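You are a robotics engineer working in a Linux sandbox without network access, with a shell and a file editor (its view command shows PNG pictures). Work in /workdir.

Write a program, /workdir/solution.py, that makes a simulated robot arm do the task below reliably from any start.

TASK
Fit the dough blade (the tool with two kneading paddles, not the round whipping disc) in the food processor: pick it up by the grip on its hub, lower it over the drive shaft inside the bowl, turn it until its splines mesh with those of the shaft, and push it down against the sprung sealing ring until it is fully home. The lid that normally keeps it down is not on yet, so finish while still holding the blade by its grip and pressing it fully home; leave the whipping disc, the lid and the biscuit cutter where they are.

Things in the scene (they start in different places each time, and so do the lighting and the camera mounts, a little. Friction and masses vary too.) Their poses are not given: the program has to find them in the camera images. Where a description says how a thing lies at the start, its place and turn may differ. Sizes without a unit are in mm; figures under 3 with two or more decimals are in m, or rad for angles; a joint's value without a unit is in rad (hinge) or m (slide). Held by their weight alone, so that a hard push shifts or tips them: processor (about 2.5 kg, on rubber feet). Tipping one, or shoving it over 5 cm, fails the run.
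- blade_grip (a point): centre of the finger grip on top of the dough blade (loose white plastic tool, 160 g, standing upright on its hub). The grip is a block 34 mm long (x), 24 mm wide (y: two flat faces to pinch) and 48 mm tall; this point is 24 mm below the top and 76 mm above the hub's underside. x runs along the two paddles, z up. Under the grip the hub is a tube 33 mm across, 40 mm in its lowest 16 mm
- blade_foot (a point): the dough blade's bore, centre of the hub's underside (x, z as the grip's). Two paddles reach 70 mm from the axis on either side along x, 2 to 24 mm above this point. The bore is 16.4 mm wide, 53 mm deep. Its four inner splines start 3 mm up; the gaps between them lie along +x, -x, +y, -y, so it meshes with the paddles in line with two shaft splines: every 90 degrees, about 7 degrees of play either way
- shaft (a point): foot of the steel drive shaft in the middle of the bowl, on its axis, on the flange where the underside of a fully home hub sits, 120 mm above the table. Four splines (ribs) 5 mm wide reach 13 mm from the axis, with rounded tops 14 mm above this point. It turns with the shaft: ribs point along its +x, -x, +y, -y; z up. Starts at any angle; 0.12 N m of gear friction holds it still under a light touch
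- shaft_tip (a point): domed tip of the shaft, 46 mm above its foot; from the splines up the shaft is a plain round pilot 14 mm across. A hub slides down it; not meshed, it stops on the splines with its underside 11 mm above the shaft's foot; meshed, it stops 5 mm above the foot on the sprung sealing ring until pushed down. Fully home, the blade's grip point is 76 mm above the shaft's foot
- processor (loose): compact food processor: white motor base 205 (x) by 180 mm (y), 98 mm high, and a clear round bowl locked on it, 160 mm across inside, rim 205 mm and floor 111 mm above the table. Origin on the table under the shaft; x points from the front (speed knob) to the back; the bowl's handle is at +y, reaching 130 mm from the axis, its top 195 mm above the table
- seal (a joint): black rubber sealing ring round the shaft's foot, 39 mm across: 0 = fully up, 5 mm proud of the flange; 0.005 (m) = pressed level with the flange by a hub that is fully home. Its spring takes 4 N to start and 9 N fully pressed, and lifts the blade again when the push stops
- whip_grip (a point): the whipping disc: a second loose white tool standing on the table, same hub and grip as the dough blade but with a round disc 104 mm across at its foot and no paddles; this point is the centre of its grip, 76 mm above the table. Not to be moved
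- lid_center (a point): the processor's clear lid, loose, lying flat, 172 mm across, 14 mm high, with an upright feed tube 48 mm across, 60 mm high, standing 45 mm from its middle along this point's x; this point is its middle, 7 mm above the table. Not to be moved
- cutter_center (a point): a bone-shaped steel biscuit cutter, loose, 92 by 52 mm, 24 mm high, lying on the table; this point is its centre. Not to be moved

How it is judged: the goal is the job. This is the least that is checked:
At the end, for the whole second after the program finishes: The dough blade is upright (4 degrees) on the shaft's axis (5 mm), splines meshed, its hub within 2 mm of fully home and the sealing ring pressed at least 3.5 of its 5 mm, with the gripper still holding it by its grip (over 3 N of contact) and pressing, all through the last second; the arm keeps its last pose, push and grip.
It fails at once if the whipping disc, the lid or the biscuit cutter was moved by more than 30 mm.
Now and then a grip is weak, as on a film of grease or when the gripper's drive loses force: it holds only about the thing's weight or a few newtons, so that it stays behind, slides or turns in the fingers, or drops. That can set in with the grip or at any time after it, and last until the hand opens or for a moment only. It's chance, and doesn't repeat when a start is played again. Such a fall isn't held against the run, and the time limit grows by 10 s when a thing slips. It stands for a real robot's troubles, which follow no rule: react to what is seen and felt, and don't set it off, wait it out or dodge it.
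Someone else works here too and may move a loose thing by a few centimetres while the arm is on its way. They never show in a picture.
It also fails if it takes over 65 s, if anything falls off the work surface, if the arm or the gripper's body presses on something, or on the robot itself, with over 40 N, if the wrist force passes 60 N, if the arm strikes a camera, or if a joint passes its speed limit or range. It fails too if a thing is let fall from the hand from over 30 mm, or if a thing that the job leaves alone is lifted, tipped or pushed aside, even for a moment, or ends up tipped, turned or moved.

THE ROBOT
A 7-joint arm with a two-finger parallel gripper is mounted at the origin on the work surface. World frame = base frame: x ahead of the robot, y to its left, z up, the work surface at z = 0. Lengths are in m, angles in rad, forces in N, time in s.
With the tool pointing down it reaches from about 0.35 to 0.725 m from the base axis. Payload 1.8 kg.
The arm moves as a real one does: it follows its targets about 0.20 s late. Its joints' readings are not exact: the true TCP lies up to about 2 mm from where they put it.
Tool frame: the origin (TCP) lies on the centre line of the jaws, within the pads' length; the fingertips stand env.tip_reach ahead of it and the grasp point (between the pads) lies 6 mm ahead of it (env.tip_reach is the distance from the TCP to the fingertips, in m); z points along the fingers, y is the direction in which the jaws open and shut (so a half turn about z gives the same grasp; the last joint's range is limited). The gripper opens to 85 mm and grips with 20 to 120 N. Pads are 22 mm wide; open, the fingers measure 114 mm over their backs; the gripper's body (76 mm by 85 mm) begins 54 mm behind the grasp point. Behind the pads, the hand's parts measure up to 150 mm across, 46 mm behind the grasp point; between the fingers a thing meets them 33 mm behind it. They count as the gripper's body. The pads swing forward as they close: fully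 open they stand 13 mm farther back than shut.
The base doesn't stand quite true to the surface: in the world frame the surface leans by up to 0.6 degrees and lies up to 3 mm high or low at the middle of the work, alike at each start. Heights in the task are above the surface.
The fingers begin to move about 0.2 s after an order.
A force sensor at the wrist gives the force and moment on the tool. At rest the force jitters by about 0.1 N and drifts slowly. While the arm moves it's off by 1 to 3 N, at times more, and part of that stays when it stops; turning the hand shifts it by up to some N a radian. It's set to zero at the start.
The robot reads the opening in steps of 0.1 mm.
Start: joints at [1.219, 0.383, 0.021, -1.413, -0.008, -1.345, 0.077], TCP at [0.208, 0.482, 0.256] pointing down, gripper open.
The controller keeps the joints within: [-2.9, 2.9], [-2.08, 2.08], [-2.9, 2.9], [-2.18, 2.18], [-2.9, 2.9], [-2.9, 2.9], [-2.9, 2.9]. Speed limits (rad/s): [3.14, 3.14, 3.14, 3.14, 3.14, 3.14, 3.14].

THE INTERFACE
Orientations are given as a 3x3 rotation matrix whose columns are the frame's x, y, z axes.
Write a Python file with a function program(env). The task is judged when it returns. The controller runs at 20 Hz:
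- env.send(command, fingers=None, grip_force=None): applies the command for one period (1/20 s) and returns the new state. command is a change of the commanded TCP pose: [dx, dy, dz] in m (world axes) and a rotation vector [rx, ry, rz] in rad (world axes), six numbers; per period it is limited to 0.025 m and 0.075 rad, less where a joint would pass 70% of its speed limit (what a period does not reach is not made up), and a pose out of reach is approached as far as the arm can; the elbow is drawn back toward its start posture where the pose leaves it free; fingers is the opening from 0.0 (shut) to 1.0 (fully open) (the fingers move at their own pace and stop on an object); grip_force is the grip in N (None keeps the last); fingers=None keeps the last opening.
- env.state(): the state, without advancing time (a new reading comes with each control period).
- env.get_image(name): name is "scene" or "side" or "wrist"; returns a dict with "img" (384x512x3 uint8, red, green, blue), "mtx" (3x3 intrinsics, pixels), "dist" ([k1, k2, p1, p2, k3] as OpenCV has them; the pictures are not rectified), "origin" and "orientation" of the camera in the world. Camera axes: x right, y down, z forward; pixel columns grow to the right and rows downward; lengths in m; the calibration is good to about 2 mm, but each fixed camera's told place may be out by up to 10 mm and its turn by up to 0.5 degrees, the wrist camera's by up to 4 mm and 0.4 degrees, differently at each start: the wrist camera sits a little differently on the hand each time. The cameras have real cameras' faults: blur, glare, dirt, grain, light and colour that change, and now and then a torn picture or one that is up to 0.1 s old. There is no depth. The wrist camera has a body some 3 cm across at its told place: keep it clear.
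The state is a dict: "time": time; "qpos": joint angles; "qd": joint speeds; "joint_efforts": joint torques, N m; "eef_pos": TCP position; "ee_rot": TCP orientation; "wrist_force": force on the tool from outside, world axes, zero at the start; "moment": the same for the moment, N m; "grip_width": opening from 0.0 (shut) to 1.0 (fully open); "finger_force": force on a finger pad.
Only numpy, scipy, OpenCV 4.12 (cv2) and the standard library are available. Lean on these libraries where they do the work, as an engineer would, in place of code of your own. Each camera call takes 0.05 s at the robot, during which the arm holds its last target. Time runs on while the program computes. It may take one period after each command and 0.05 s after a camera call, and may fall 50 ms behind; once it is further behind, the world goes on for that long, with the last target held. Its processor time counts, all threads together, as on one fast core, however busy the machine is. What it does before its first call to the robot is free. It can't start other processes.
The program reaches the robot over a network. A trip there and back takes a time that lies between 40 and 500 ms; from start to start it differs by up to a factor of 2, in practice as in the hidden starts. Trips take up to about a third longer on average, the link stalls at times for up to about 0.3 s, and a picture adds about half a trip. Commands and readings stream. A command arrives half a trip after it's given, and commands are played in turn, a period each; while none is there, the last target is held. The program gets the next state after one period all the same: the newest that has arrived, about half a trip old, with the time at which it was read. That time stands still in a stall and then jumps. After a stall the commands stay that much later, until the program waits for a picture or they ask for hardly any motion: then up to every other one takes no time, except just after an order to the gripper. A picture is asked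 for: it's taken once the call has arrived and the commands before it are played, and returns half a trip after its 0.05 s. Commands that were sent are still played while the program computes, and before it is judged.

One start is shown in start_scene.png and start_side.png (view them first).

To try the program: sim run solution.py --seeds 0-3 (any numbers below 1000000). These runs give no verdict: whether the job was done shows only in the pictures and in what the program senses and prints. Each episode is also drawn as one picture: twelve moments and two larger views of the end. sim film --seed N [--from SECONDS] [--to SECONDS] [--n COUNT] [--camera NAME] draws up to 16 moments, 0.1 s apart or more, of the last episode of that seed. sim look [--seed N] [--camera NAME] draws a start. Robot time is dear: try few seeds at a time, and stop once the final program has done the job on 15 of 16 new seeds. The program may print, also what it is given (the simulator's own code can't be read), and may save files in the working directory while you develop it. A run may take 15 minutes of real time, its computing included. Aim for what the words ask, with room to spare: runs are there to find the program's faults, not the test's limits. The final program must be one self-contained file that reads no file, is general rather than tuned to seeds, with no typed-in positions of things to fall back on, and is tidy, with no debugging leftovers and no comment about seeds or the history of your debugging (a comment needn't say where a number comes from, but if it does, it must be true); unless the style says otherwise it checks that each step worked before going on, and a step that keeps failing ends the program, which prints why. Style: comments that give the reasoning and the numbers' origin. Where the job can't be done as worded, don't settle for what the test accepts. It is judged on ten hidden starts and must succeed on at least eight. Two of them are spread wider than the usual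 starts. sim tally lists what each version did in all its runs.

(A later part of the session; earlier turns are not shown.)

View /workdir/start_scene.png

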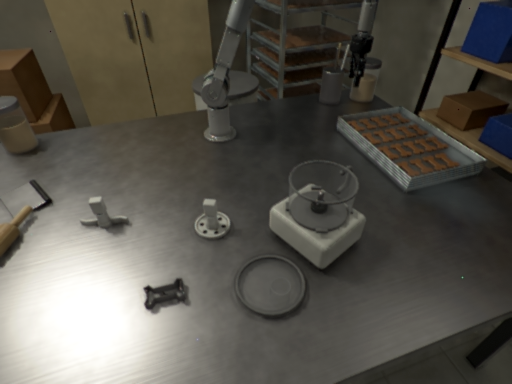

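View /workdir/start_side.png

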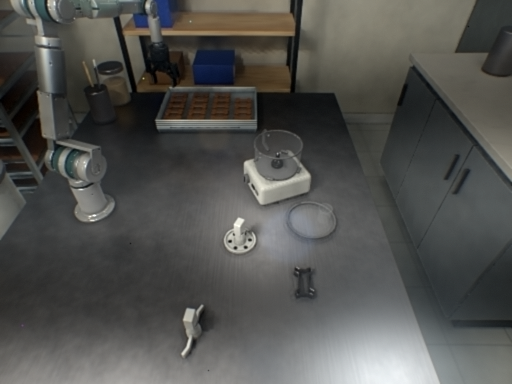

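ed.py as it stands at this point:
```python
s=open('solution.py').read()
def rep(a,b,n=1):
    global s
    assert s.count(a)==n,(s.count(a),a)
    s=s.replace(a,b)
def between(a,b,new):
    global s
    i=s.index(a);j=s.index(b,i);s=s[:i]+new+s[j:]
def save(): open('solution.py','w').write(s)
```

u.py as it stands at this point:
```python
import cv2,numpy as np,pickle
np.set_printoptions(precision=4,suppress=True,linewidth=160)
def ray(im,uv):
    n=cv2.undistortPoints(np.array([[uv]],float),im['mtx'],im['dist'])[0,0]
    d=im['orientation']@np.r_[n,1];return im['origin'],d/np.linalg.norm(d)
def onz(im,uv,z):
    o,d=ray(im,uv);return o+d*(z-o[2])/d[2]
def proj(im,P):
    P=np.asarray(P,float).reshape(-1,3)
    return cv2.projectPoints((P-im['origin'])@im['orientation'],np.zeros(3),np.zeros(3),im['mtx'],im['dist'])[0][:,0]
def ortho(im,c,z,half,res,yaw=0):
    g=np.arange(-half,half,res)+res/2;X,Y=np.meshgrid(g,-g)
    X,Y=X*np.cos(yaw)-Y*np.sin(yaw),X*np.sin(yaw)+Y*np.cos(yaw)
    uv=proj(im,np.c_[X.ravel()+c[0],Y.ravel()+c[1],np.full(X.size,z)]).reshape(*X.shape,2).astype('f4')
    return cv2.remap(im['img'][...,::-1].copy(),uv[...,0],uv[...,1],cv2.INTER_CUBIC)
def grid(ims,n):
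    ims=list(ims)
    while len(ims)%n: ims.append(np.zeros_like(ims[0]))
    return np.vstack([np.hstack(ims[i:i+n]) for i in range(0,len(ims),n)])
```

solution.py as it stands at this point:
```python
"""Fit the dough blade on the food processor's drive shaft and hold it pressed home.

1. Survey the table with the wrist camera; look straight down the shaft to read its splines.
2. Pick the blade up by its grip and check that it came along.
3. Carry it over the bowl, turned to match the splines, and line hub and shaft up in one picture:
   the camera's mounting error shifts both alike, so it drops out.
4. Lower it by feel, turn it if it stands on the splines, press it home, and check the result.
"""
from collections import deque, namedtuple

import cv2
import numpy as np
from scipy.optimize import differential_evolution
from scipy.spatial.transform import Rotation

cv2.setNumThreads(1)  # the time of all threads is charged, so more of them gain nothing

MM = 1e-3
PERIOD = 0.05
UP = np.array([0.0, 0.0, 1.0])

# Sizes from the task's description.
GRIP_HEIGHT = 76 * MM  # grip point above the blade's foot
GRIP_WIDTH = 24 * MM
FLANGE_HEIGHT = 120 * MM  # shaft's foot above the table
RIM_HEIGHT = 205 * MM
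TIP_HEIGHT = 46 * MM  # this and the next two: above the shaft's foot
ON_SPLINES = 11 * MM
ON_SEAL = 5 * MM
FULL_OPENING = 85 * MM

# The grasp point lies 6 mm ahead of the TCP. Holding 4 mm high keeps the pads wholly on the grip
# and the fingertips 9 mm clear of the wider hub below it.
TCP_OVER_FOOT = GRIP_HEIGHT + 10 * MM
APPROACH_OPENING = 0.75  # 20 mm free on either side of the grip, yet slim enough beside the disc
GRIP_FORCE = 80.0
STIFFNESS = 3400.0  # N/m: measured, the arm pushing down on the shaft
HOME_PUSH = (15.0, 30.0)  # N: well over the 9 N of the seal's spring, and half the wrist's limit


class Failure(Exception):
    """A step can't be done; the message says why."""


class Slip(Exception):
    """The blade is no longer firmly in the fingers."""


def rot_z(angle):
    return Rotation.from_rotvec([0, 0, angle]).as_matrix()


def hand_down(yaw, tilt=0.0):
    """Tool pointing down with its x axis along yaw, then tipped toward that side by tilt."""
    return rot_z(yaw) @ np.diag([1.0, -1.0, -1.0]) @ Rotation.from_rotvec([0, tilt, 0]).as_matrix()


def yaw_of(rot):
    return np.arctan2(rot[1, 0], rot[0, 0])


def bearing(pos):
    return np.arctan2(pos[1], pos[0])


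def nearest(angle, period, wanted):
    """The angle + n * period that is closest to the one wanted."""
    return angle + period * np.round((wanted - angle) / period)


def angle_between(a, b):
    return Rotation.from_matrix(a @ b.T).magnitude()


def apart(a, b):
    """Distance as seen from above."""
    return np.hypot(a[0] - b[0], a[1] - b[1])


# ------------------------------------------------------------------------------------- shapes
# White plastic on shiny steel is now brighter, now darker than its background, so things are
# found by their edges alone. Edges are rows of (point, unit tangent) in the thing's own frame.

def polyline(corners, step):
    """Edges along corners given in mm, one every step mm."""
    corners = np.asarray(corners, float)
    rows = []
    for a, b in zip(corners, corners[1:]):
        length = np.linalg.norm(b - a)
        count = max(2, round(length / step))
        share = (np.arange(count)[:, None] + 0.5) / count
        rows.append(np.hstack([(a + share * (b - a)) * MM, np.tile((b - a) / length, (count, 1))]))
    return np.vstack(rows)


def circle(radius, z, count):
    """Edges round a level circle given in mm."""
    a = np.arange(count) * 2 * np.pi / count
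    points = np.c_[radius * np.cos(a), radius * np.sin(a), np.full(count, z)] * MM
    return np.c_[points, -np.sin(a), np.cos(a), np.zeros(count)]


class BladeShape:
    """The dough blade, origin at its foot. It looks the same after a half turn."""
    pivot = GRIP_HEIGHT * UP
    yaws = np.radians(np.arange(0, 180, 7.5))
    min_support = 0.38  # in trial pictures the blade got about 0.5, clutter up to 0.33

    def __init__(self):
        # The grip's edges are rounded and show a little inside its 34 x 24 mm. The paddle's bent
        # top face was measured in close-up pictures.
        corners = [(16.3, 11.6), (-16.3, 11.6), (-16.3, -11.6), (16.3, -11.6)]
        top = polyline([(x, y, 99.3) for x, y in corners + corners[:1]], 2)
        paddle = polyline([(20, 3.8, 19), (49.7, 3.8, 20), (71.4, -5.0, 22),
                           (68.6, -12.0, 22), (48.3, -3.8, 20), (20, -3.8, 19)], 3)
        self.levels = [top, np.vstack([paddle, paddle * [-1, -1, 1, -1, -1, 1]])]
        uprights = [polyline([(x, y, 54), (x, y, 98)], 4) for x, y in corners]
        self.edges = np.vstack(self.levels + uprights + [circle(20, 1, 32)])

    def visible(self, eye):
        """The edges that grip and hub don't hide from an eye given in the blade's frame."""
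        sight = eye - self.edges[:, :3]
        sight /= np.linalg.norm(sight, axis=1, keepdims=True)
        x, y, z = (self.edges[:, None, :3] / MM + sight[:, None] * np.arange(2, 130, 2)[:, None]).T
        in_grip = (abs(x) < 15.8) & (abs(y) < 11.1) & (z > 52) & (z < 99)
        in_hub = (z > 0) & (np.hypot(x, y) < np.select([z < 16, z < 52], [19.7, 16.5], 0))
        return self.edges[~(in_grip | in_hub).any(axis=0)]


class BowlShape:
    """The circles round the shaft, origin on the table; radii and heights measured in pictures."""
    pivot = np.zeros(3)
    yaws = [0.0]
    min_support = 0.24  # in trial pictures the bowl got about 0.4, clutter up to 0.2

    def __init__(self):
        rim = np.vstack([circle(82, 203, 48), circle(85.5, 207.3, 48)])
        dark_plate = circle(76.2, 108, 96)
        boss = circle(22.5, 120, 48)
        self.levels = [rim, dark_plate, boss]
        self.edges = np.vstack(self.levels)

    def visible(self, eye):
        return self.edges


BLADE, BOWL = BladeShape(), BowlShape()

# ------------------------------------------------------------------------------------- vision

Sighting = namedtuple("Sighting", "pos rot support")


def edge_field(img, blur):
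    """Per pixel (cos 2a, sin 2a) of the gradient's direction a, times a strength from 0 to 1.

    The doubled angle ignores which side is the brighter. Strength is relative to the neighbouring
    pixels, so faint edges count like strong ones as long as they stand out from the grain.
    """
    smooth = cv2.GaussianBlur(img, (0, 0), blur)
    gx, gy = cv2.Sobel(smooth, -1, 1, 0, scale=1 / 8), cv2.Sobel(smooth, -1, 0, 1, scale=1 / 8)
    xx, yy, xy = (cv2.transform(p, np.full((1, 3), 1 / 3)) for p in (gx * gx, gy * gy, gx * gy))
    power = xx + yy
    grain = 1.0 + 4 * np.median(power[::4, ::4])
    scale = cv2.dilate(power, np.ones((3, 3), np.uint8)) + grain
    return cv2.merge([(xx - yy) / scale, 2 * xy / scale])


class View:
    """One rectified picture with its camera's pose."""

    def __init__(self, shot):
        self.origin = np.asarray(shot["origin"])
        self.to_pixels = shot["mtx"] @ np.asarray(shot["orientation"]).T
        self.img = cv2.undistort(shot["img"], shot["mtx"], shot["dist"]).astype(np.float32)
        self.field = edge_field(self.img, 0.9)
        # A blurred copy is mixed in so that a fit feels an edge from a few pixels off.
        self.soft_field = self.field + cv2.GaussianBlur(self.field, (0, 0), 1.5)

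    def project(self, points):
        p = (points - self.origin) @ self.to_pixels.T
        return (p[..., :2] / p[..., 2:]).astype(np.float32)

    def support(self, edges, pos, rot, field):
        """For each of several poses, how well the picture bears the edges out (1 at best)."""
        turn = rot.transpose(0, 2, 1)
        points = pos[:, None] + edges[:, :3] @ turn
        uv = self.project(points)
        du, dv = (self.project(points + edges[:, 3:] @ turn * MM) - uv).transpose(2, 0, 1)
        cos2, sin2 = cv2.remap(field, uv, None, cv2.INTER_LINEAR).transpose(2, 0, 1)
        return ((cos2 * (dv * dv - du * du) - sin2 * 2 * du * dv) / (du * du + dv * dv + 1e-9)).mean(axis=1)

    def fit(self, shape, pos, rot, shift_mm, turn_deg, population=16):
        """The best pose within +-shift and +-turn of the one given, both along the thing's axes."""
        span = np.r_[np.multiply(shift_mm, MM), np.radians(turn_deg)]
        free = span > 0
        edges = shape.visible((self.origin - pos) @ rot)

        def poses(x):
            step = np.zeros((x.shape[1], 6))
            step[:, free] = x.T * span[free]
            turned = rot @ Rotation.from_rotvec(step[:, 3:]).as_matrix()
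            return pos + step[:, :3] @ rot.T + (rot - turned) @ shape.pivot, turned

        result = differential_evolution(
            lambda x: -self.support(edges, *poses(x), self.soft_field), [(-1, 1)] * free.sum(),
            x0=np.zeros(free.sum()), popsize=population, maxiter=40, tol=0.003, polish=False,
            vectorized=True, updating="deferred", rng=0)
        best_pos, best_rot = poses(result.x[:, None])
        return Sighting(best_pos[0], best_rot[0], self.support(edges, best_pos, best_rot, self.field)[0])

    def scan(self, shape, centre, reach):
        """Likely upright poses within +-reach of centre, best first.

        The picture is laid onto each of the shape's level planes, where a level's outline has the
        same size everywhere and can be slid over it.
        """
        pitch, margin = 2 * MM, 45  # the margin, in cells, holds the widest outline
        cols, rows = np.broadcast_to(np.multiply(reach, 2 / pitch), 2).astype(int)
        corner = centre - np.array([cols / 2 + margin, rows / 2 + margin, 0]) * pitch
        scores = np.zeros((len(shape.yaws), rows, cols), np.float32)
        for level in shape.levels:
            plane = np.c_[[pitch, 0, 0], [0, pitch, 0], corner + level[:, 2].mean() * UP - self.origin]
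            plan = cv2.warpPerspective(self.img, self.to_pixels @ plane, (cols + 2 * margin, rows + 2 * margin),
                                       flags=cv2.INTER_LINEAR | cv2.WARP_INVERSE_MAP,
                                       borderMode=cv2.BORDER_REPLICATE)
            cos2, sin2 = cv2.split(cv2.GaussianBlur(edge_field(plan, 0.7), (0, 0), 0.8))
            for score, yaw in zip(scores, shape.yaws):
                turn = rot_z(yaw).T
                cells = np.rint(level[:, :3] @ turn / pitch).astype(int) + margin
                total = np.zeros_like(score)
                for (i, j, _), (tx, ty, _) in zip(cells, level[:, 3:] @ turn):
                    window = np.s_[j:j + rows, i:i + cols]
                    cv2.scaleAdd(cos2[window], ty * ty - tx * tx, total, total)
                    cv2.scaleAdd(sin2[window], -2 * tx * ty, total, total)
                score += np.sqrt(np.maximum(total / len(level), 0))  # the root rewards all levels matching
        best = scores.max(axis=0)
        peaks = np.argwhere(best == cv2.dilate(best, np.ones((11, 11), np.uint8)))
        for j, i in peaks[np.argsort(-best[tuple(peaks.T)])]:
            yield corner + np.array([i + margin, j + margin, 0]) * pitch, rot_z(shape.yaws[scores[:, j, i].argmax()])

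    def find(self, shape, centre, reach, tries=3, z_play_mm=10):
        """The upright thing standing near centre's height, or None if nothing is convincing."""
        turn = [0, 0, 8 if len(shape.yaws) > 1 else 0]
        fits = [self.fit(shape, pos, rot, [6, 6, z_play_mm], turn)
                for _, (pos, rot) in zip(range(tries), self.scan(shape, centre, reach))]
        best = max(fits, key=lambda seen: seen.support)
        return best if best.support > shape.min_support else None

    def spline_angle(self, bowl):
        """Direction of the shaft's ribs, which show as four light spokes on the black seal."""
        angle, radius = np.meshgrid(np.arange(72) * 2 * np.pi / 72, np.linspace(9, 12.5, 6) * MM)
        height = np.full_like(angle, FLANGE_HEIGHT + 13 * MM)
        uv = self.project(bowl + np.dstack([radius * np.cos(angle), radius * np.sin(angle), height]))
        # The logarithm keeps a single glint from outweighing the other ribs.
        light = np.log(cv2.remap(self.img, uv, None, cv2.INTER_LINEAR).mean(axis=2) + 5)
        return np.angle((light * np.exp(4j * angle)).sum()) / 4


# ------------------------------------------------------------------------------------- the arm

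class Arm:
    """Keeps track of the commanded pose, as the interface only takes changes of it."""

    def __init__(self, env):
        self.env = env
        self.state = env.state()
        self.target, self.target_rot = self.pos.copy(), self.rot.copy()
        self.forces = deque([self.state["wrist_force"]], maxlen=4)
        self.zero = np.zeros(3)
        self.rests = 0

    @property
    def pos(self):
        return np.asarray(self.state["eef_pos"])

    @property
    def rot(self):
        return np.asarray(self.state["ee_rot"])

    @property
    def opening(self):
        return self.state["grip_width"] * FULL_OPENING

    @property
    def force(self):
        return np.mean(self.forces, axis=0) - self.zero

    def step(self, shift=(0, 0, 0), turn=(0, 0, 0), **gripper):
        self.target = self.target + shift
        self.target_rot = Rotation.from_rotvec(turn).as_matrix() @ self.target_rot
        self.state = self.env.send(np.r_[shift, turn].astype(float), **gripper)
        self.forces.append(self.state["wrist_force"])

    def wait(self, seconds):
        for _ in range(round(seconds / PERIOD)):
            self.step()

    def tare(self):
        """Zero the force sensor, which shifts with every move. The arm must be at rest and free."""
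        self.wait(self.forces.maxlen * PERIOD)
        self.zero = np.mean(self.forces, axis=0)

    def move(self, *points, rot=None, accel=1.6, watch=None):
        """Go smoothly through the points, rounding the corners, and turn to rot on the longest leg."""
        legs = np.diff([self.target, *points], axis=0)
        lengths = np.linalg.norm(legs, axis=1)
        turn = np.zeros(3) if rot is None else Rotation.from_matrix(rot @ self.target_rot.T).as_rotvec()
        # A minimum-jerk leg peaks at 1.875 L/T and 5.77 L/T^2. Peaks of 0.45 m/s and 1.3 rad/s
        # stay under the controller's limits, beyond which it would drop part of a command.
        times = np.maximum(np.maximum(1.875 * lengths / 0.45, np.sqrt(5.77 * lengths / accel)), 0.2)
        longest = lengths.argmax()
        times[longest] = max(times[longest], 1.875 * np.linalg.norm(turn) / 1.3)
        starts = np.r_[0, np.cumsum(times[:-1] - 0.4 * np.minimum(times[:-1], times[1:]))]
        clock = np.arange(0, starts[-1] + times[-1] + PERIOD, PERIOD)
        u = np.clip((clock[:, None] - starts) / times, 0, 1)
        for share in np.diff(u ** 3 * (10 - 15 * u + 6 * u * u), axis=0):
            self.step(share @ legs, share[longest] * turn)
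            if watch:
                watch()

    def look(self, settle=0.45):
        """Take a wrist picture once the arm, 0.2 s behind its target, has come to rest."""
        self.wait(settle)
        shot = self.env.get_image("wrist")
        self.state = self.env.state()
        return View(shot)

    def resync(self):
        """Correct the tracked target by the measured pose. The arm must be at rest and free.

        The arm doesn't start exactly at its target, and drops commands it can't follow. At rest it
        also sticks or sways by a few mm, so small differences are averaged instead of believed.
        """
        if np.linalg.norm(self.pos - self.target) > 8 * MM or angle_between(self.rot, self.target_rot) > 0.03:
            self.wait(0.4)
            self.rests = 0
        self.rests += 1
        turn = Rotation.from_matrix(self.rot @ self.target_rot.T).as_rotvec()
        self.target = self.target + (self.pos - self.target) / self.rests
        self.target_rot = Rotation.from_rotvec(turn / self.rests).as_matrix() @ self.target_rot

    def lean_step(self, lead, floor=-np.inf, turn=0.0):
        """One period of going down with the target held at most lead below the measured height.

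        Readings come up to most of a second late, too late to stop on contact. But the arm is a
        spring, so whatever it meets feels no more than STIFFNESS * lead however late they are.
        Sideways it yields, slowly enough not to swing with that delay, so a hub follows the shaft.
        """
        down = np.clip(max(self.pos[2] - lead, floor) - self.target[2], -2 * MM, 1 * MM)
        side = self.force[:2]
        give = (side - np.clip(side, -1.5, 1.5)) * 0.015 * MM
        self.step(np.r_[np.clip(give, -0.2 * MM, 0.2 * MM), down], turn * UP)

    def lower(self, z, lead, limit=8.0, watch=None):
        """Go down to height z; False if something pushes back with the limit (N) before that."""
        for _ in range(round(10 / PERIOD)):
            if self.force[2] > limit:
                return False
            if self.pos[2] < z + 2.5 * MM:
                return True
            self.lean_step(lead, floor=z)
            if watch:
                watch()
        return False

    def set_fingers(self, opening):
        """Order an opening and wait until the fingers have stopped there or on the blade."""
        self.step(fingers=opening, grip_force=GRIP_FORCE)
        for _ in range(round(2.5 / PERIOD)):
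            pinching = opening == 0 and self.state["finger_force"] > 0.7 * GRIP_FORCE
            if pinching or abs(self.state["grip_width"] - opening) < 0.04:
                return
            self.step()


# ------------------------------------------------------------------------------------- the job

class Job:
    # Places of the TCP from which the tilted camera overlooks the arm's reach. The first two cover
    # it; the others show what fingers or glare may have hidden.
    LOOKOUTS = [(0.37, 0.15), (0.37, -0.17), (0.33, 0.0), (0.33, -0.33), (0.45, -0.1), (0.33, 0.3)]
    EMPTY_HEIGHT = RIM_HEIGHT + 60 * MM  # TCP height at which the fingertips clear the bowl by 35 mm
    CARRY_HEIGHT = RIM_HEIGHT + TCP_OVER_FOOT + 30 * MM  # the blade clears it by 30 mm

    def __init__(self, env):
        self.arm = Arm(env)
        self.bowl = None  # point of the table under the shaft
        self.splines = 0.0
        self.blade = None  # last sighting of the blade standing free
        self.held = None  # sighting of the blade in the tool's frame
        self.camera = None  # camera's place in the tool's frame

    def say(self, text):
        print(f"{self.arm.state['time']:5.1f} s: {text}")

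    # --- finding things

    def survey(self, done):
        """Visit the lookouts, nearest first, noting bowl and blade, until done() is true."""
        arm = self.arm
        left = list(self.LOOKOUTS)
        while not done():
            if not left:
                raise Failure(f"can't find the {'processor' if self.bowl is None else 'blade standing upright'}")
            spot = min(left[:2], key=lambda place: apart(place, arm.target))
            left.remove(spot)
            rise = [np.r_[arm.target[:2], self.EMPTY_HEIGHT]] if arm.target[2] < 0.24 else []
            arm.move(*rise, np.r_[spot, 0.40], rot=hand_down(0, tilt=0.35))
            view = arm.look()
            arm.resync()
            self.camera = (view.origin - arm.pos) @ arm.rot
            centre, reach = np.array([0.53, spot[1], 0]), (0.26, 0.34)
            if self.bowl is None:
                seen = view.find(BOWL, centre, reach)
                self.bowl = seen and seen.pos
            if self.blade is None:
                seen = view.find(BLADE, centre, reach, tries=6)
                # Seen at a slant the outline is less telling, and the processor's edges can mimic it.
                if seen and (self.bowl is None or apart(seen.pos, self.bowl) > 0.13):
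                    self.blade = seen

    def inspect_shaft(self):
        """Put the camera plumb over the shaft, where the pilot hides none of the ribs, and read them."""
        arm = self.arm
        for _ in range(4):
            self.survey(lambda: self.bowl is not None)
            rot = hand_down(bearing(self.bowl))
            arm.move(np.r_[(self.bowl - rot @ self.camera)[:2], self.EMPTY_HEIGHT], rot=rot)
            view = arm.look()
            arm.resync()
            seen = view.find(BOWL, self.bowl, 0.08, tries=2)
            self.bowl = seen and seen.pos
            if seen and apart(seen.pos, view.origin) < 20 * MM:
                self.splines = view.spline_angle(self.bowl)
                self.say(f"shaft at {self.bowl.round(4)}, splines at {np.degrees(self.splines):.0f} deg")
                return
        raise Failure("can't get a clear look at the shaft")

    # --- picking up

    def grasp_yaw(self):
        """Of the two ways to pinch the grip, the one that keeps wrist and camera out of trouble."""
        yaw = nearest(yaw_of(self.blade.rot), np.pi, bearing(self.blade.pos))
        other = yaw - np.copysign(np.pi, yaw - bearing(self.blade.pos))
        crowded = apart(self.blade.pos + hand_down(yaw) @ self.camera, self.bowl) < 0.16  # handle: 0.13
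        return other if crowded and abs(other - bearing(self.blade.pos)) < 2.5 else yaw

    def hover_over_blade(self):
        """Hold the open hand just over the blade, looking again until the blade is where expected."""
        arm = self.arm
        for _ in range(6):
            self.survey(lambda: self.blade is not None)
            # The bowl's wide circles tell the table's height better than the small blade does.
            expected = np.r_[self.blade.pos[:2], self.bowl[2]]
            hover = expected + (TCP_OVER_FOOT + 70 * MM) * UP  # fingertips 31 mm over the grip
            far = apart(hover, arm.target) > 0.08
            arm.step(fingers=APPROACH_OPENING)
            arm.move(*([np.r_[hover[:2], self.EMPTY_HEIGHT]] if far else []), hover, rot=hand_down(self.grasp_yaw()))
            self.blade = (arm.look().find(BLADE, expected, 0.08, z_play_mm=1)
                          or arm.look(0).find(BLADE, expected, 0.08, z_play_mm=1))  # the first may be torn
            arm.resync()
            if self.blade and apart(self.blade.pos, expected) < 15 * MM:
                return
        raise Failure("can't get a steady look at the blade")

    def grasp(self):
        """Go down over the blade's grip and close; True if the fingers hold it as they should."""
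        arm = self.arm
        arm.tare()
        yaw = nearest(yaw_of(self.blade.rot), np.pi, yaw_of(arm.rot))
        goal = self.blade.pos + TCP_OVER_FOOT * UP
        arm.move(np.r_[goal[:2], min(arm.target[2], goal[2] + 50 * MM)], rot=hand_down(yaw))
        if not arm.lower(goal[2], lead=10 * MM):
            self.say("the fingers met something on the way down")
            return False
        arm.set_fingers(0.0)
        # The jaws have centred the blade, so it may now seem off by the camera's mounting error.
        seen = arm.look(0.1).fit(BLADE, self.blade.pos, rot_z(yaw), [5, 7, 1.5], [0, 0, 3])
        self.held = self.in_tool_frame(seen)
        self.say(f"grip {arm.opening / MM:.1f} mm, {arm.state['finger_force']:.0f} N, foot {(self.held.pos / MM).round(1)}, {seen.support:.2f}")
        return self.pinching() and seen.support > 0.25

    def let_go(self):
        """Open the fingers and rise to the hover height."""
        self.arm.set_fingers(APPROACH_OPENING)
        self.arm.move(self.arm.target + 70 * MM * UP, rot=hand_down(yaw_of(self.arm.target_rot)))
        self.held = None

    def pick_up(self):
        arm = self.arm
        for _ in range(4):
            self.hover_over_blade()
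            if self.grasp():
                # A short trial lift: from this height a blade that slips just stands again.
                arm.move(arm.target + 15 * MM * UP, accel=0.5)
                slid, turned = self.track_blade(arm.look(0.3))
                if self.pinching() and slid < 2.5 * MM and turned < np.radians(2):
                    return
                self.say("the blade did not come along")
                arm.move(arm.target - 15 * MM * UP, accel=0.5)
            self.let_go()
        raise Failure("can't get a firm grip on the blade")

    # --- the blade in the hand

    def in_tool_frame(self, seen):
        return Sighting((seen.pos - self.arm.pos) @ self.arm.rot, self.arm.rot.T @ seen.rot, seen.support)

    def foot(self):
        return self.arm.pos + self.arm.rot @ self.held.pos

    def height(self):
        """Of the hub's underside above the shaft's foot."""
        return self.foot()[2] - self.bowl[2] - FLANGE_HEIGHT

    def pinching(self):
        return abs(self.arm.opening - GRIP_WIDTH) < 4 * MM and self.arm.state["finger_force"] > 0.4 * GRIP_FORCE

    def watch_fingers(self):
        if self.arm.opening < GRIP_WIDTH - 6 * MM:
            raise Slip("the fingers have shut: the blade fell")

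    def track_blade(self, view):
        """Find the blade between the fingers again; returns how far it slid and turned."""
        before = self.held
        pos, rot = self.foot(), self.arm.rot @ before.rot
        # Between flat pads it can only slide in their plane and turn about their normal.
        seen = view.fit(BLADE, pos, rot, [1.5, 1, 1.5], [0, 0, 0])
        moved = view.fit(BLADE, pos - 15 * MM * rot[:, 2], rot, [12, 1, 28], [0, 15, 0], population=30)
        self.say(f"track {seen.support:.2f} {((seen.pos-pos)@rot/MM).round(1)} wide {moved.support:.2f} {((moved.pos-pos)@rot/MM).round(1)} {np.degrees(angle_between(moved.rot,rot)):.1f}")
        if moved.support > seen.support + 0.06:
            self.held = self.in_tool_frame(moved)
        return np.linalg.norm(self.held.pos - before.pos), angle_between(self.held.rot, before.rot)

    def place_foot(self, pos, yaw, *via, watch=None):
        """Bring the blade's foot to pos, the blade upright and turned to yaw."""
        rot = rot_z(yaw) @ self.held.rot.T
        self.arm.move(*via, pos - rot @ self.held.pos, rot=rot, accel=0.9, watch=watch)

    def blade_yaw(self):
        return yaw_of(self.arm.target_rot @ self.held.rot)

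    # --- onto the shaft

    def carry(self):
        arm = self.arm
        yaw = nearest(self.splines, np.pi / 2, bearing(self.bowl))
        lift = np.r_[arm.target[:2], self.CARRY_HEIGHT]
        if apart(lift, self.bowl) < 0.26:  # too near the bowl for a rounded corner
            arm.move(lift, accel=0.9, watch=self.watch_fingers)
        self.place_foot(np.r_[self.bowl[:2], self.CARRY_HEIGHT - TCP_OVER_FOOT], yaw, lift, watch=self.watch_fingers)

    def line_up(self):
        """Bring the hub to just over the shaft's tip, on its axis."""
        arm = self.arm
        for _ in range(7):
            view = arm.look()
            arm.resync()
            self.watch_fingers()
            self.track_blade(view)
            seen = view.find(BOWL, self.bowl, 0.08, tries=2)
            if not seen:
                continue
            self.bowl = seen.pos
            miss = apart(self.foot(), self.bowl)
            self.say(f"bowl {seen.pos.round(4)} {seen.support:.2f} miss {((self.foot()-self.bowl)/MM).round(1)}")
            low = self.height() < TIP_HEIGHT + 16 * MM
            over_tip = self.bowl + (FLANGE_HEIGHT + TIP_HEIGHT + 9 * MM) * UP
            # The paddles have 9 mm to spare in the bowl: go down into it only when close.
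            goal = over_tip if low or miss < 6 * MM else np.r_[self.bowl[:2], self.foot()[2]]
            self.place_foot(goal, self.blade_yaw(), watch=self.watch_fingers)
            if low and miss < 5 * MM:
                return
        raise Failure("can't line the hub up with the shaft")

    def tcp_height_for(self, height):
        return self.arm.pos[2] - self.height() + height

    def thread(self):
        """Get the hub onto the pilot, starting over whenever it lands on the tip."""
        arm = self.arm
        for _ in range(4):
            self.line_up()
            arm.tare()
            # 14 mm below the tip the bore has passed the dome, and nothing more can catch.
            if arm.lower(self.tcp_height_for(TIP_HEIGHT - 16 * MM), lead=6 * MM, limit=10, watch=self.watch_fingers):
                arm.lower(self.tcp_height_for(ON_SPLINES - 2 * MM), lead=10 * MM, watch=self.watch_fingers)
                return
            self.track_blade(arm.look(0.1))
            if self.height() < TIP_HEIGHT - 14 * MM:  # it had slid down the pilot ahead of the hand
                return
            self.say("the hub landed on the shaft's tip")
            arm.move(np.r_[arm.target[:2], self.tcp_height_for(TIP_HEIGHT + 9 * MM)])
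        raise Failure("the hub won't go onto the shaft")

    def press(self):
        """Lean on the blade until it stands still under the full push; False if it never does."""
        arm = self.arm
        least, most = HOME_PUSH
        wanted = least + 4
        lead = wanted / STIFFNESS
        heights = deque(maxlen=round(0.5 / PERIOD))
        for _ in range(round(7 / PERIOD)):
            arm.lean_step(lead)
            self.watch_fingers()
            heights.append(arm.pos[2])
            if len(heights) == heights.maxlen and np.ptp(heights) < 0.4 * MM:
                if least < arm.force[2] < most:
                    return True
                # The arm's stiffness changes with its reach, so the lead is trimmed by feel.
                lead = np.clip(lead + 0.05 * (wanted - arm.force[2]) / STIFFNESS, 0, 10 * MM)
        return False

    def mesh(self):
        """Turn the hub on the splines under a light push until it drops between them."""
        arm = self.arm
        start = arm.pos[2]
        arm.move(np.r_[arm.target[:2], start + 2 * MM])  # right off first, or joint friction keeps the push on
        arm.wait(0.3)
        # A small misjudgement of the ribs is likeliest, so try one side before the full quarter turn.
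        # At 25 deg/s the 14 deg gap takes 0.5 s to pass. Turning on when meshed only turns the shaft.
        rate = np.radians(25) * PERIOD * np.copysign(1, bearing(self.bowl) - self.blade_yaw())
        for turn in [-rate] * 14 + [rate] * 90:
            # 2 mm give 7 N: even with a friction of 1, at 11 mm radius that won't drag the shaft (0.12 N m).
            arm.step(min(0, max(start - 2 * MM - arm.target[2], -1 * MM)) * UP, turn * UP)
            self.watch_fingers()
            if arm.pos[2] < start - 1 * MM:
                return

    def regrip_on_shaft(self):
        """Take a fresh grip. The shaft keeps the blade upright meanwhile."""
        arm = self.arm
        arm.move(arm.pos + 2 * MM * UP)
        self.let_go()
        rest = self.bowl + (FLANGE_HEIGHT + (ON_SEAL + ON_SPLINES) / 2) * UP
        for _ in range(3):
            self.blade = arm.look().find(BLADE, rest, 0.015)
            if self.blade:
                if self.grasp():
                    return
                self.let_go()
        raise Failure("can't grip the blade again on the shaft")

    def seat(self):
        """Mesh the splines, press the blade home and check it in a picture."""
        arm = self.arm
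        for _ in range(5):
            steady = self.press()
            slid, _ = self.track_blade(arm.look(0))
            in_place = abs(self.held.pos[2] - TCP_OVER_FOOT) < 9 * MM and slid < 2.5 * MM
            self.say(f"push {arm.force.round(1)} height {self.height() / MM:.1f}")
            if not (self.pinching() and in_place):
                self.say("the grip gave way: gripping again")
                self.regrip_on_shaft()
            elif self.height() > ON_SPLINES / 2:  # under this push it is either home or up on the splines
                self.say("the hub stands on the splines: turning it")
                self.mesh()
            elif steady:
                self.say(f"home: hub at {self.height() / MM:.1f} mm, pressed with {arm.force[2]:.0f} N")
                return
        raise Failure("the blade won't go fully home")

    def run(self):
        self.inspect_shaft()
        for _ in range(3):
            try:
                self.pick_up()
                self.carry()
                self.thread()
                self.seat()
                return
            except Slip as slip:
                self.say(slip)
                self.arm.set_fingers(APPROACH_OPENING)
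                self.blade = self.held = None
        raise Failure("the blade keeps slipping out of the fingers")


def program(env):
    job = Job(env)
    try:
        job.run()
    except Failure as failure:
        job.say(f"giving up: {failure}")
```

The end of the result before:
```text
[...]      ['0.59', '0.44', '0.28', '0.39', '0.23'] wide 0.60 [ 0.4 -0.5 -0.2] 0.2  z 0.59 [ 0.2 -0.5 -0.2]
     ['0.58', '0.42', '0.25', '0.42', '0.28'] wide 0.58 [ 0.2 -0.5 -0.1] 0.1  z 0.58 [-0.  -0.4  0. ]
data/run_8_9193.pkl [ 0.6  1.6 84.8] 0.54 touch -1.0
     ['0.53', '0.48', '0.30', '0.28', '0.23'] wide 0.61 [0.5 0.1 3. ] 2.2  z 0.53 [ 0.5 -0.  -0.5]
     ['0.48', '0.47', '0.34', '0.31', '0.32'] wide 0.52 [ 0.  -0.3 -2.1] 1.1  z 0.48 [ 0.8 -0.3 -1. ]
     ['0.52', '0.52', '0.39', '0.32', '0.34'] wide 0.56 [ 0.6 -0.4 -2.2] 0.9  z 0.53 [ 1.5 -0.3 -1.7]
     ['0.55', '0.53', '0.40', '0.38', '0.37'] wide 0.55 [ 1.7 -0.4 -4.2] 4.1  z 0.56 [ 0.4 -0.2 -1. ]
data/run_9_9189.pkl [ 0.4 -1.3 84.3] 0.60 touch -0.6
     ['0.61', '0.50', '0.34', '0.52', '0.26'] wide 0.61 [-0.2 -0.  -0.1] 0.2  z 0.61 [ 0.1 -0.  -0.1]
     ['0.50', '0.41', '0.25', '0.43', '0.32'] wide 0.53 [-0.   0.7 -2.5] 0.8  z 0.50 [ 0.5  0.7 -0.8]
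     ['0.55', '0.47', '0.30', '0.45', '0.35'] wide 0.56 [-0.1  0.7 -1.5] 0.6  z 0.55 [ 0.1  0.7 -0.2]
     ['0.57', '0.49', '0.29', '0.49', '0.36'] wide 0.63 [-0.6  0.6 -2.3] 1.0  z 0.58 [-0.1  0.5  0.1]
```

```bash
cd /workdir; cat > e2.py <<'E'
from ed import *
rep("from collections import deque, namedtuple\n","from collections import deque, namedtuple\nfrom itertools import cycle, islice\n")
between("        self.edges = np.vstack(self.levels + uprights","    def visible",'''        # The few edges that run across the blade are all that fix it lengthwise and in height, so
        # they are sampled densely to have a say against the many long ones.
        across = [polyline([(x, -10, 99.3), (x, 10, 99.3)], 0.8) for x in (16.3, -16.3)]
        tips = [polyline([(71.4 * s, -5 * s, 22), (68.6 * s, -12 * s, 22)], 0.8) for s in (1, -1)]
        self.edges = np.vstack(self.levels + uprights + across + tips + [circle(20, 1, 80)])

''')
rep('''        self.origin = np.asarray(shot["origin"])
        self.to_pixels = shot["mtx"] @ np.asarray(shot["orientation"]).T
''','''        self.origin, self.rot = np.asarray(shot["origin"]), np.asarray(shot["orientation"])
        self.to_pixels = shot["mtx"] @ self.rot.T
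''')
rep("        self.rests = 0\n\n    @property","        self.rests = 0\n        self.felt = []  # (TCP height, upward force) since the last tare\n\n    @property")
rep("""        self.zero = np.mean(self.forces, axis=0)
""","""        self.zero = np.mean(self.forces, axis=0)
        self.felt = []
""")
rep("""        self.forces.append(self.state["wrist_force"])
""","""        self.forces.append(self.state["wrist_force"])
        self.felt.append((self.pos[2], self.forces[-1][2] - self.zero[2]))
""")
rep("    def lean_step(self, lead, floor=-np.inf, turn=0.0):","    def lean_step(self, lead, floor=-np.inf):")
rep("down], turn * UP)","down])")
between("    def set_fingers(self","# ------------------------------------------------------------------------------------- the job",'''    def force_on_the_way(self, above):
        """The upward force felt when last coming down through a height `above` the present one."""
        z, force = np.array(self.felt).T
        higher = np.flatnonzero(z > self.pos[2] + above)
        if not len(higher):
            return 0.0
        pair = [higher[-1] + 1, higher[-1]]
        return np.interp(self.pos[2] + above, z[pair], force[pair])

    def open_fingers(self):
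        self.step(fingers=APPROACH_OPENING)
        for _ in range(round(2 / PERIOD)):
            if abs(self.state["grip_width"] - APPROACH_OPENING) < 0.1:
                return
            self.step()
        raise Failure("the fingers don't open")

    def close_fingers(self):
        """Close until the fingers have stopped, on something or on each other."""
        self.step(fingers=0.0, grip_force=GRIP_FORCE)
        for _ in range(round(2.5 / PERIOD)):
            if self.state["finger_force"] > 2 or self.opening < 2 * MM:
                break
            self.step()
        self.wait(0.15)


''')
between("class Job:","def program(env)",'''class Job:
    # Places of the TCP from which the tilted camera overlooks the arm's reach. The first two cover
    # it; the others show what fingers or glare may have hidden.
    LOOKOUTS = [(0.37, 0.15), (0.37, -0.17), (0.33, -0.33), (0.45, -0.1), (0.32, 0.0), (0.33, 0.3)]
    EMPTY_HEIGHT = RIM_HEIGHT + 60 * MM  # TCP height at which the fingertips clear the bowl by 35 mm
    CARRY_HEIGHT = RIM_HEIGHT + TCP_OVER_FOOT + 30 * MM  # the blade clears it by 30 mm
    HOVER = TCP_OVER_FOOT + 70 * MM  # TCP over the blade's foot with the fingertips 31 mm over its grip

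    def __init__(self, env):
        self.arm = Arm(env)
        self.lookouts = cycle(self.LOOKOUTS)
        self.bowl = None  # the point of the table under the shaft
        self.splines = 0.0
        self.blade = None  # last sighting of the blade standing free
        self.held = None  # sighting of the gripped blade in the tool's frame
        self.camera_pos = self.camera_rot = None  # the wrist camera in the tool's frame

    def say(self, text):
        print(f"{self.arm.state['time']:5.1f} s: {text}")

    # --- finding things

    def note_camera(self, view):
        """Take the camera's place on the hand from a picture made with the arm at rest."""
        self.camera_pos = (view.origin - self.arm.pos) @ self.arm.rot
        self.camera_rot = self.arm.rot.T @ view.rot

    def survey(self, done):
        """Go round the lookouts, noting bowl and blade, until done() is true."""
        arm = self.arm
        if done():
            return
        for spot in islice(self.lookouts, len(self.LOOKOUTS)):
            if arm.target[2] < self.EMPTY_HEIGHT - 25 * MM:
                arm.move(np.r_[arm.target[:2], self.EMPTY_HEIGHT])
            arm.move(np.r_[spot, 0.40], rot=hand_down(0, tilt=0.35))
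            view = arm.look()
            arm.resync()
            self.note_camera(view)
            centre, reach = np.array([0.53, spot[1], 0]), (0.26, 0.34)
            if self.bowl is None:
                seen = view.find(BOWL, centre, reach)
                self.bowl = seen and seen.pos
            if self.blade is None:
                seen = view.find(BLADE, centre, reach, tries=6)
                # The processor's own edges can mimic the blade, which can't be standing there.
                if seen and (self.bowl is None or apart(seen.pos, self.bowl) > 0.13):
                    self.blade = seen
            if done():
                return
        raise Failure(f"can't find the {'processor' if self.bowl is None else 'blade standing upright'}")

    def inspect_shaft(self):
        """Put the camera plumb over the shaft, where the pilot hides none of the ribs, and read them."""
        arm = self.arm
        for _ in range(4):
            self.survey(lambda: self.bowl is not None)
            rot = hand_down(bearing(self.bowl))
            arm.move(np.r_[(self.bowl - rot @ self.camera_pos)[:2], self.EMPTY_HEIGHT], rot=rot)
            view = arm.look()
            arm.resync()
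            seen = view.find(BOWL, self.bowl, 0.08, tries=2)
            self.bowl = seen and seen.pos
            if seen and apart(seen.pos, view.origin) < 20 * MM:
                self.splines = view.spline_angle(self.bowl)
                self.say(f"shaft found, its splines at {np.degrees(self.splines):.0f} deg")
                return
        raise Failure("can't get a clear look at the shaft")

    def spot_blade(self, expected, reach, z_play_mm):
        """Look for the blade under the open hand, twice if need be, as a picture can be spoilt."""
        self.blade = (self.arm.look().find(BLADE, expected, reach, z_play_mm=z_play_mm)
                      or self.arm.look(0).find(BLADE, expected, reach, z_play_mm=z_play_mm))
        self.arm.resync()

    # --- picking up

    def grasp_yaw(self):
        """Of the two ways to pinch the grip, the one that keeps wrist and camera out of trouble."""
        ahead = bearing(self.blade.pos)  # the last joint is mid-range with the tool's x this way
        yaw = nearest(yaw_of(self.blade.rot), np.pi, ahead)
        other = yaw - np.copysign(np.pi, yaw - ahead)
        # The bowl's handle reaches 0.13 m from the shaft; the camera is 0.03 m across.
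        crowded = apart(self.blade.pos + hand_down(yaw) @ self.camera_pos, self.bowl) < 0.16
        return other if crowded and abs(other - ahead) < 2.5 else yaw

    def hover_over_blade(self):
        """Hold the open hand just over the blade, looking again until it is where expected."""
        arm = self.arm
        for _ in range(6):
            self.survey(lambda: self.blade is not None)
            # The bowl's wide circles tell the table's height better than the small blade does.
            expected = np.r_[self.blade.pos[:2], self.bowl[2]]
            via = [np.r_[expected[:2], self.EMPTY_HEIGHT]] if apart(expected, arm.target) > 0.08 else []
            arm.step(fingers=APPROACH_OPENING)
            arm.move(*via, expected + self.HOVER * UP, rot=hand_down(self.grasp_yaw()))
            self.spot_blade(expected, 0.08, z_play_mm=0)
            if self.blade and apart(self.blade.pos, expected) < 15 * MM:
                return
        raise Failure("can't get a steady look at the blade")

    def grasp(self):
        """Go down over the blade's grip and close; True if the fingers hold it as they should."""
        arm = self.arm
        arm.tare()
        yaw = nearest(yaw_of(self.blade.rot), np.pi, yaw_of(arm.rot))
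        goal = self.blade.pos + TCP_OVER_FOOT * UP
        # The fingertips pass the top of the grip 39 mm before the goal: that stretch goes by feel.
        arm.move(goal + 50 * MM * UP, rot=hand_down(yaw))
        if not arm.lower(goal[2] + 26 * MM, lead=10 * MM):
            self.say("the fingers met something on the way down")
            return False
        arm.move(goal, accel=0.8)
        arm.wait(0.2)
        arm.tare()
        arm.close_fingers()
        if abs(arm.opening - GRIP_WIDTH) < 4 * MM and not self.pinching():
            self.say("the grip is weak: closing again")
            arm.open_fingers()
            arm.close_fingers()
        view = arm.look(0)
        self.note_camera(view)
        # The jaws have centred the blade, so it now seems off by the camera's mounting error.
        seen = view.fit(BLADE, self.blade.pos, rot_z(yaw), [5, 7, 0], [0, 0, 3])
        self.held = self.in_tool_frame(seen, view)
        self.say(f"DBG grip {arm.opening / MM:.1f} mm, {arm.state['finger_force']:.0f} N, foot {(self.held.pos / MM).round(1)}, {seen.support:.2f} hover {self.blade.support:.2f}")
        return self.pinching() and seen.support > 0.25

    def let_go(self, floor):
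        """Open the fingers and rise to hover over a blade whose foot is at the height floor."""
        arm = self.arm
        arm.open_fingers()
        arm.move(np.r_[arm.target[:2], max(floor + self.HOVER, arm.target[2])], rot=hand_down(yaw_of(arm.target_rot)))
        self.held = None

    def pick_up(self):
        arm = self.arm
        for _ in range(4):
            self.hover_over_blade()
            if self.grasp():
                # A short trial lift: from this height a blade that slips simply stands again.
                down = arm.target
                arm.move(down + 18 * MM * UP, accel=0.5)
                if not self.blade_shifted(arm.look(0.35)) and self.pinching():
                    self.say("blade in hand")
                    return
                self.say("the blade did not come along properly")
                arm.tare()
                arm.lower(down[2], lead=5 * MM, limit=5)
            self.let_go(self.bowl[2])
        raise Failure("can't get a firm grip on the blade")

    # --- the blade in the hand

    def tool_pose(self, view):
        """The tool's pose when a picture was taken; the joint readings are from a little later."""
        rot = view.rot @ self.camera_rot.T
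        return view.origin - rot @ self.camera_pos, rot

    def in_tool_frame(self, seen, view):
        pos, rot = self.tool_pose(view)
        return Sighting((seen.pos - pos) @ rot, rot.T @ seen.rot, seen.support)

    def foot(self):
        return self.arm.pos + self.arm.rot @ self.held.pos

    def height(self):
        """Height of the hub's underside above the shaft's foot."""
        return self.foot()[2] - self.bowl[2] - FLANGE_HEIGHT

    def tcp_height_for(self, height):
        return self.arm.pos[2] - self.height() + height

    def blade_yaw(self):
        return yaw_of(self.arm.target_rot @ self.held.rot)

    def pinching(self):
        return abs(self.arm.opening - GRIP_WIDTH) < 4 * MM and self.arm.state["finger_force"] > 0.6 * GRIP_FORCE

    def watch_fingers(self):
        if self.arm.opening < GRIP_WIDTH - 6 * MM:
            raise Slip("the fingers have shut: the blade has dropped")

    def blade_shifted(self, view):
        """Whether the blade has clearly slid or turned between the fingers; if so, note its new pose."""
        tool_pos, tool_rot = self.tool_pose(view)
        pos, rot = tool_pos + tool_rot @ self.held.pos, tool_rot @ self.held.rot
        still = view.fit(BLADE, pos, rot, [1.5, 1.5, 1.5], [0, 0, 0])
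        # Between flat pads it can only slide in their plane and turn about their normal.
        moved = view.fit(BLADE, pos - 14 * MM * rot[:, 2], rot, [10, 1.5, 28], [0, 15, 0], population=30)
        along, _, up = (moved.pos - pos) @ rot
        self.say(f"DBG track {still.support:.2f} wide {moved.support:.2f} {((moved.pos-pos)@rot/MM).round(1)} {np.degrees(angle_between(moved.rot,rot)):.1f}")
        # With the light alone these fits wander by up to 2 mm along, 6 mm in height and 4 degrees.
        if moved.support < max(still.support + 0.08, BLADE.min_support) or (abs(along) < 3 * MM and abs(up) < 7 * MM):
            return False
        turned = angle_between(moved.rot, rot) > np.radians(5)
        self.held = self.in_tool_frame(moved if turned else moved._replace(rot=rot), view)
        self.say("the blade has shifted in the fingers")
        return True

    def place_foot(self, pos, yaw, *via):
        """Bring the blade's foot to pos, the blade upright and turned to yaw."""
        rot = rot_z(yaw) @ self.held.rot.T
        self.arm.move(*via, pos - rot @ self.held.pos, rot=rot, accel=0.9, watch=self.watch_fingers)

    # --- onto the shaft

    def carry(self):
        """Lift the blade and take it over the bowl, turning its paddles in line with two splines."""
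        arm = self.arm
        via = [np.r_[arm.target[:2], self.CARRY_HEIGHT]]
        if apart(arm.target, self.bowl) < 0.26:  # too near the bowl to round the corner
            arm.move(via.pop(), accel=0.9, watch=self.watch_fingers)
        yaw = nearest(self.splines, np.pi / 2, bearing(self.bowl))
        self.place_foot(np.r_[self.bowl[:2], self.CARRY_HEIGHT - TCP_OVER_FOOT], yaw, *via)

    def line_up(self):
        """Bring the hub to just over the shaft's tip, on its axis."""
        arm = self.arm
        for _ in range(7):
            view = arm.look()
            arm.resync()
            self.watch_fingers()
            self.blade_shifted(view)
            seen = view.find(BOWL, self.bowl, 0.08, tries=2, z_play_mm=4)
            if not seen:
                continue
            self.bowl = np.r_[seen.pos[:2], self.bowl[2]]  # the empty hand's look gave the better height
            miss = apart(arm.target + arm.target_rot @ self.held.pos, self.bowl)
            self.say(f"DBG bowl {(seen.pos/MM).round(1)} {seen.support:.2f} miss {miss/MM:.1f}")
            low = self.height() < TIP_HEIGHT + 20 * MM
            # The paddles have 9 mm to spare in the bowl: go down into it only when nearly centred.
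            z = self.bowl[2] + FLANGE_HEIGHT + TIP_HEIGHT + 12 * MM if low or miss < 6 * MM else self.foot()[2]
            self.place_foot(np.r_[self.bowl[:2], z], self.blade_yaw())
            if low and miss < 5 * MM:
                return
        raise Failure("can't line the hub up with the shaft")

    def thread(self):
        """Get the hub onto the pilot, starting over whenever it lands on the tip."""
        arm = self.arm
        for _ in range(4):
            self.line_up()
            arm.tare()
            # 16 mm below the tip the bore is well past the dome and nothing more can catch.
            if arm.lower(self.tcp_height_for(TIP_HEIGHT - 16 * MM), lead=6 * MM, limit=10, watch=self.watch_fingers):
                arm.lower(self.tcp_height_for(ON_SPLINES), lead=10 * MM, watch=self.watch_fingers)
                return
            self.blade_shifted(arm.look(0.1))
            if self.height() < TIP_HEIGHT - 14 * MM:  # it has slid down the pilot ahead of the hand
                return
            self.say("the hub landed on the shaft's tip")
            arm.move(np.r_[arm.target[:2], self.tcp_height_for(TIP_HEIGHT + 12 * MM)])
        raise Failure("the hub won't go onto the shaft")

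    def press(self):
        """Lean on the blade until it stands still under the full push; False if it never does."""
        arm = self.arm
        least, most = HOME_PUSH
        wanted = least + 5
        lead = wanted / STIFFNESS
        heights = deque(maxlen=round(0.5 / PERIOD))
        for _ in range(round(7 / PERIOD)):
            arm.lean_step(lead)
            self.watch_fingers()
            heights.append(arm.pos[2])
            if len(heights) == heights.maxlen and np.ptp(heights) < 0.4 * MM:
                if least < arm.force[2] < most:
                    return True
                # The arm's stiffness changes with its reach, so the lead is trimmed by feel.
                lead = np.clip(lead + 0.05 * (wanted - arm.force[2]) / STIFFNESS, 0, 10 * MM)
        return False

    def felt_seal(self):
        """Whether the last 5 mm went against the seal's spring; a stop on the splines comes abruptly.

        Half way down the spring bears 6.5 N, of which the blade's weight takes 1.6 N.
        """
        return self.arm.force_on_the_way(ON_SEAL / 2) > 2.5

    def mesh(self):
        """Turn the hub on the splines under a light push; True once it drops between them."""
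        arm = self.arm
        start = arm.pos[2]
        arm.move(np.r_[arm.target[:2], start + 3 * MM])  # right off, or joint friction keeps the push on
        arm.wait(0.2)
        # 2 mm give 7 N: even with a friction of 1, at a radius of 11 mm that is less than the
        # 0.12 N m that hold the shaft.
        arm.move(np.r_[arm.target[:2], start - 2 * MM], accel=0.1)
        # A small misjudgement of the ribs is likeliest, so try one side before the full quarter turn.
        # At 25 deg/s the 14 deg gap takes 0.5 s to pass. Turning on when meshed only turns the shaft.
        rate = np.copysign(np.radians(25) * PERIOD, bearing(self.bowl) - self.blade_yaw())
        for turn in [-rate] * 14 + [rate] * 90 + [0] * 12:
            arm.step(turn=turn * UP)
            self.watch_fingers()
            if arm.pos[2] < start - 1 * MM:
                return True
        return False

    def regrip_on_shaft(self):
        """Take a fresh grip while the shaft keeps the blade upright; False if it isn't on the shaft."""
        arm = self.arm
        # It rests on the seal or on the splines; half way between is within 3 mm of both.
        rest = self.bowl + (FLANGE_HEIGHT + (ON_SEAL + ON_SPLINES) / 2) * UP
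        arm.move(np.r_[arm.target[:2], arm.pos[2] + ON_SEAL])  # let the spring up before opening
        for _ in range(3):
            self.let_go(rest[2])
            self.spot_blade(rest, 0.012, z_play_mm=3)
            if not self.blade:
                return False
            self.blade = self.blade._replace(pos=rest)
            if self.grasp():
                return True
        raise Failure("can't grip the blade again on the shaft")

    def seat(self):
        """Mesh the splines and press the blade home, until feel, height and picture all agree."""
        arm = self.arm
        for _ in range(5):
            steady = self.pinching() and self.press()
            sprung = self.felt_seal()
            self.say(f"DBG push {arm.force.round(1)} height {self.height() / MM:.1f} seal {arm.force_on_the_way(ON_SEAL / 2):.1f}")
            if steady and not sprung:
                self.say("the hub stands on the splines: turning it")
                if self.mesh():
                    continue
            elif steady and not self.blade_shifted(arm.look(0)):
                arm.wait(0.2)  # for fresh readings
                # The height is good to about 3 mm; a grip that has slid makes it come out far off.
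                if self.pinching() and abs(self.height()) < 5 * MM and arm.force[2] > HOME_PUSH[0] - 2:
                    self.say(f"the blade is home, pressed with {arm.force[2]:.0f} N")
                    return
            self.say("the grip has given way: gripping again")
            if not self.regrip_on_shaft():
                raise Slip("the blade is not on the shaft")
        raise Failure("the blade won't go fully home")

    def run(self):
        self.inspect_shaft()
        on_shaft = False
        for _ in range(3):
            try:
                if not on_shaft:
                    self.pick_up()
                    self.carry()
                    self.thread()
                self.seat()
                return
            except Slip as slip:
                self.say(slip)
                on_shaft = apart(self.arm.target, self.bowl) < 15 * MM and self.regrip_on_shaft()
                if not on_shaft:
                    self.arm.open_fingers()
                    self.blade = None
                    self.lookouts = cycle(sorted(self.LOOKOUTS, key=lambda spot: apart(spot, self.arm.target)))
        raise Failure("the blade keeps slipping out of the fingers")


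''')
save()
E
python3 e2.py; cat > t4.py <<'E'
from u import *
from solution import *
import glob
for f in sorted(glob.glob('data/sv*')+glob.glob('data/run*')):
    o=pickle.load(open(f,'rb'));o=o[2:] if 'sv' in f else o[0]
    for n,i,s in o:
        if s['eef_pos'][2]<.38: continue
        v=View(i);c=np.array([.53,s['eef_pos'][1],0])
        F=[v.fit(BLADE,p,r,[6,6,10],[0,0,8]) for _,(p,r) in zip(range(6),v.scan(BLADE,c,(.26,.34)))]
        G=[v.fit(BOWL,p,r,[6,6,10],[0,0,0]) for _,(p,r) in zip(range(3),v.scan(BOWL,c,(.26,.34)))]
        b=max(F,key=lambda x:x.support)
        print(f,'%.2f'%c[1],b.pos.round(3),np.round([x.support for x in F],2),np.round([x.support for x in G],2))
E
python3 t4.py
```

```text
data/run_10_9191.pkl 0.15 [ 0.412  0.493 -0.005] [0.13 0.18 0.14 0.14 0.1  0.1 ] [0.36 0.14 0.14]
data/run_10_9191.pkl 0.15 [0.507 0.492 0.01 ] [0.18 0.17 0.18 0.15 0.15 0.18] [0.34 0.13 0.12]
data/run_10_9191.pkl -0.00 [ 0.455 -0.324 -0.01 ] [0.59 0.12 0.23 0.19 0.06 0.14] [0.32 0.13 0.15]
data/run_11_9190.pkl 0.15 [ 0.499 -0.197 -0.008] [0.57 0.18 0.15 0.09 0.16 0.14] [0.35 0.1  0.14]
data/run_12_11521.pkl 0.15 [ 0.56  -0.182  0.008] [0.09 0.09 0.15 0.11 0.15 0.1 ] [0.61 0.18 0.16]
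data/run_12_11521.pkl 0.15 [ 0.561 -0.183  0.007] [0.13 0.11 0.09 0.19 0.09 0.14] [0.62 0.14 0.14]
data/run_12_11521.pkl 0.00 [ 0.614 -0.32  -0.006] [0.2  0.12 0.15 0.35 0.12 0.2 ] [0.47 0.16 0.13]
data/run_13_11405.pkl 0.15 [0.508 0.475 0.01 ] [0.13 0.11 0.16 0.13 0.12 0.13] [0.6  0.14 0.13]
data/run_13_11405.pkl 0.15 [ 0.315  0.487 -0.008] [0.15 0.18 0.14 0.08 0.14 0.14] [0.58 0.12 0.15]
data/run_13_11405.pkl 0.00 [ 0.564 -0.207 -0.006] [0.58 0.32 0.09 0.1  0.08 0.11] [0.48 0.12 0.11]
data/run_6_7001.pkl 0.15 [ 0.441 -0.067 -0.009] [0.52 0.15 0.16 0.13 0.33 0.06] [0.43 0.12 0.13]
data/run_7_7000.pkl 0.15 [ 0.465 -0.185 -0.008] [0.54 0.17 0.16 0.13 0.09 0.18] [0.45 0.16 0.18]
data/run_8_9193.pkl 0.15 [ 0.568 -0.126 -0.006] [0.56 0.15 0.05 0.13 0.09 0.09] [0.53 0.17 0.15]
data/run_9_9189.pkl 0.15 [0.509 0.482 0.009] [0.18 0.17 0.19 0.17 0.06 0.13] [0.49 0.21 0.16]
data/run_9_9189.pkl 0.15 [0.446 0.483 0.007] [0.19 0.19 0.18 0.2  0.17 0.15] [0.49 0.19 0.1 ]
data/run_9_9189.pkl -0.00 [ 0.528 -0.273 -0.008] [0.59 0.24 0.07 0.01 0.15 0.1 ] [0.45 0.16 0.12]
data/sv_0.pkl3900 0.12 [ 0.465 -0.183 -0.005] [0.51 0.16 0.14 0.25 0.1  0.15] [0.43 0.15 0.12]
data/sv_0.pkl3900 -0.15 [ 0.469 -0.181 -0.004] [0.52 0.24 0.25 0.21 0.09 0.15] [0.12 0.11 0.15]
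data/sv_1.pkl3902 0.12 [ 0.44  -0.066 -0.009] [0.54 0.34 0.16 0.1  0.17 0.14] [0.43 0.12 0.11]
data/sv_1.pkl3902 -0.15 [ 0.443 -0.062 -0.005] [0.53 0.08 0.09 0.09 0.18 0.14] [0.14 0.11 0.1 ]
data/sv_2.pkl3906 0.12 [ 0.762  0.003 -0.006] [0.13 0.13 0.12 0.15 0.13 0.05] [0.51 0.21 0.15]
data/sv_2.pkl3906 -0.15 [ 0.528 -0.271 -0.006] [0.56 0.11 0.15 0.16 0.15 0.1 ] [0.14 0.15 0.13]
data/sv_3.pkl3905 0.12 [ 0.499 -0.197 -0.009] [0.56 0.22 0.23 0.08 0.15 0.18] [0.37 0.15 0.11]
data/sv_3.pkl3905 -0.15 [ 0.504 -0.192 -0.01 ] [0.51 0.09 0.17 0.09 0.13 0.09] [0.12 0.11 0.13]
```

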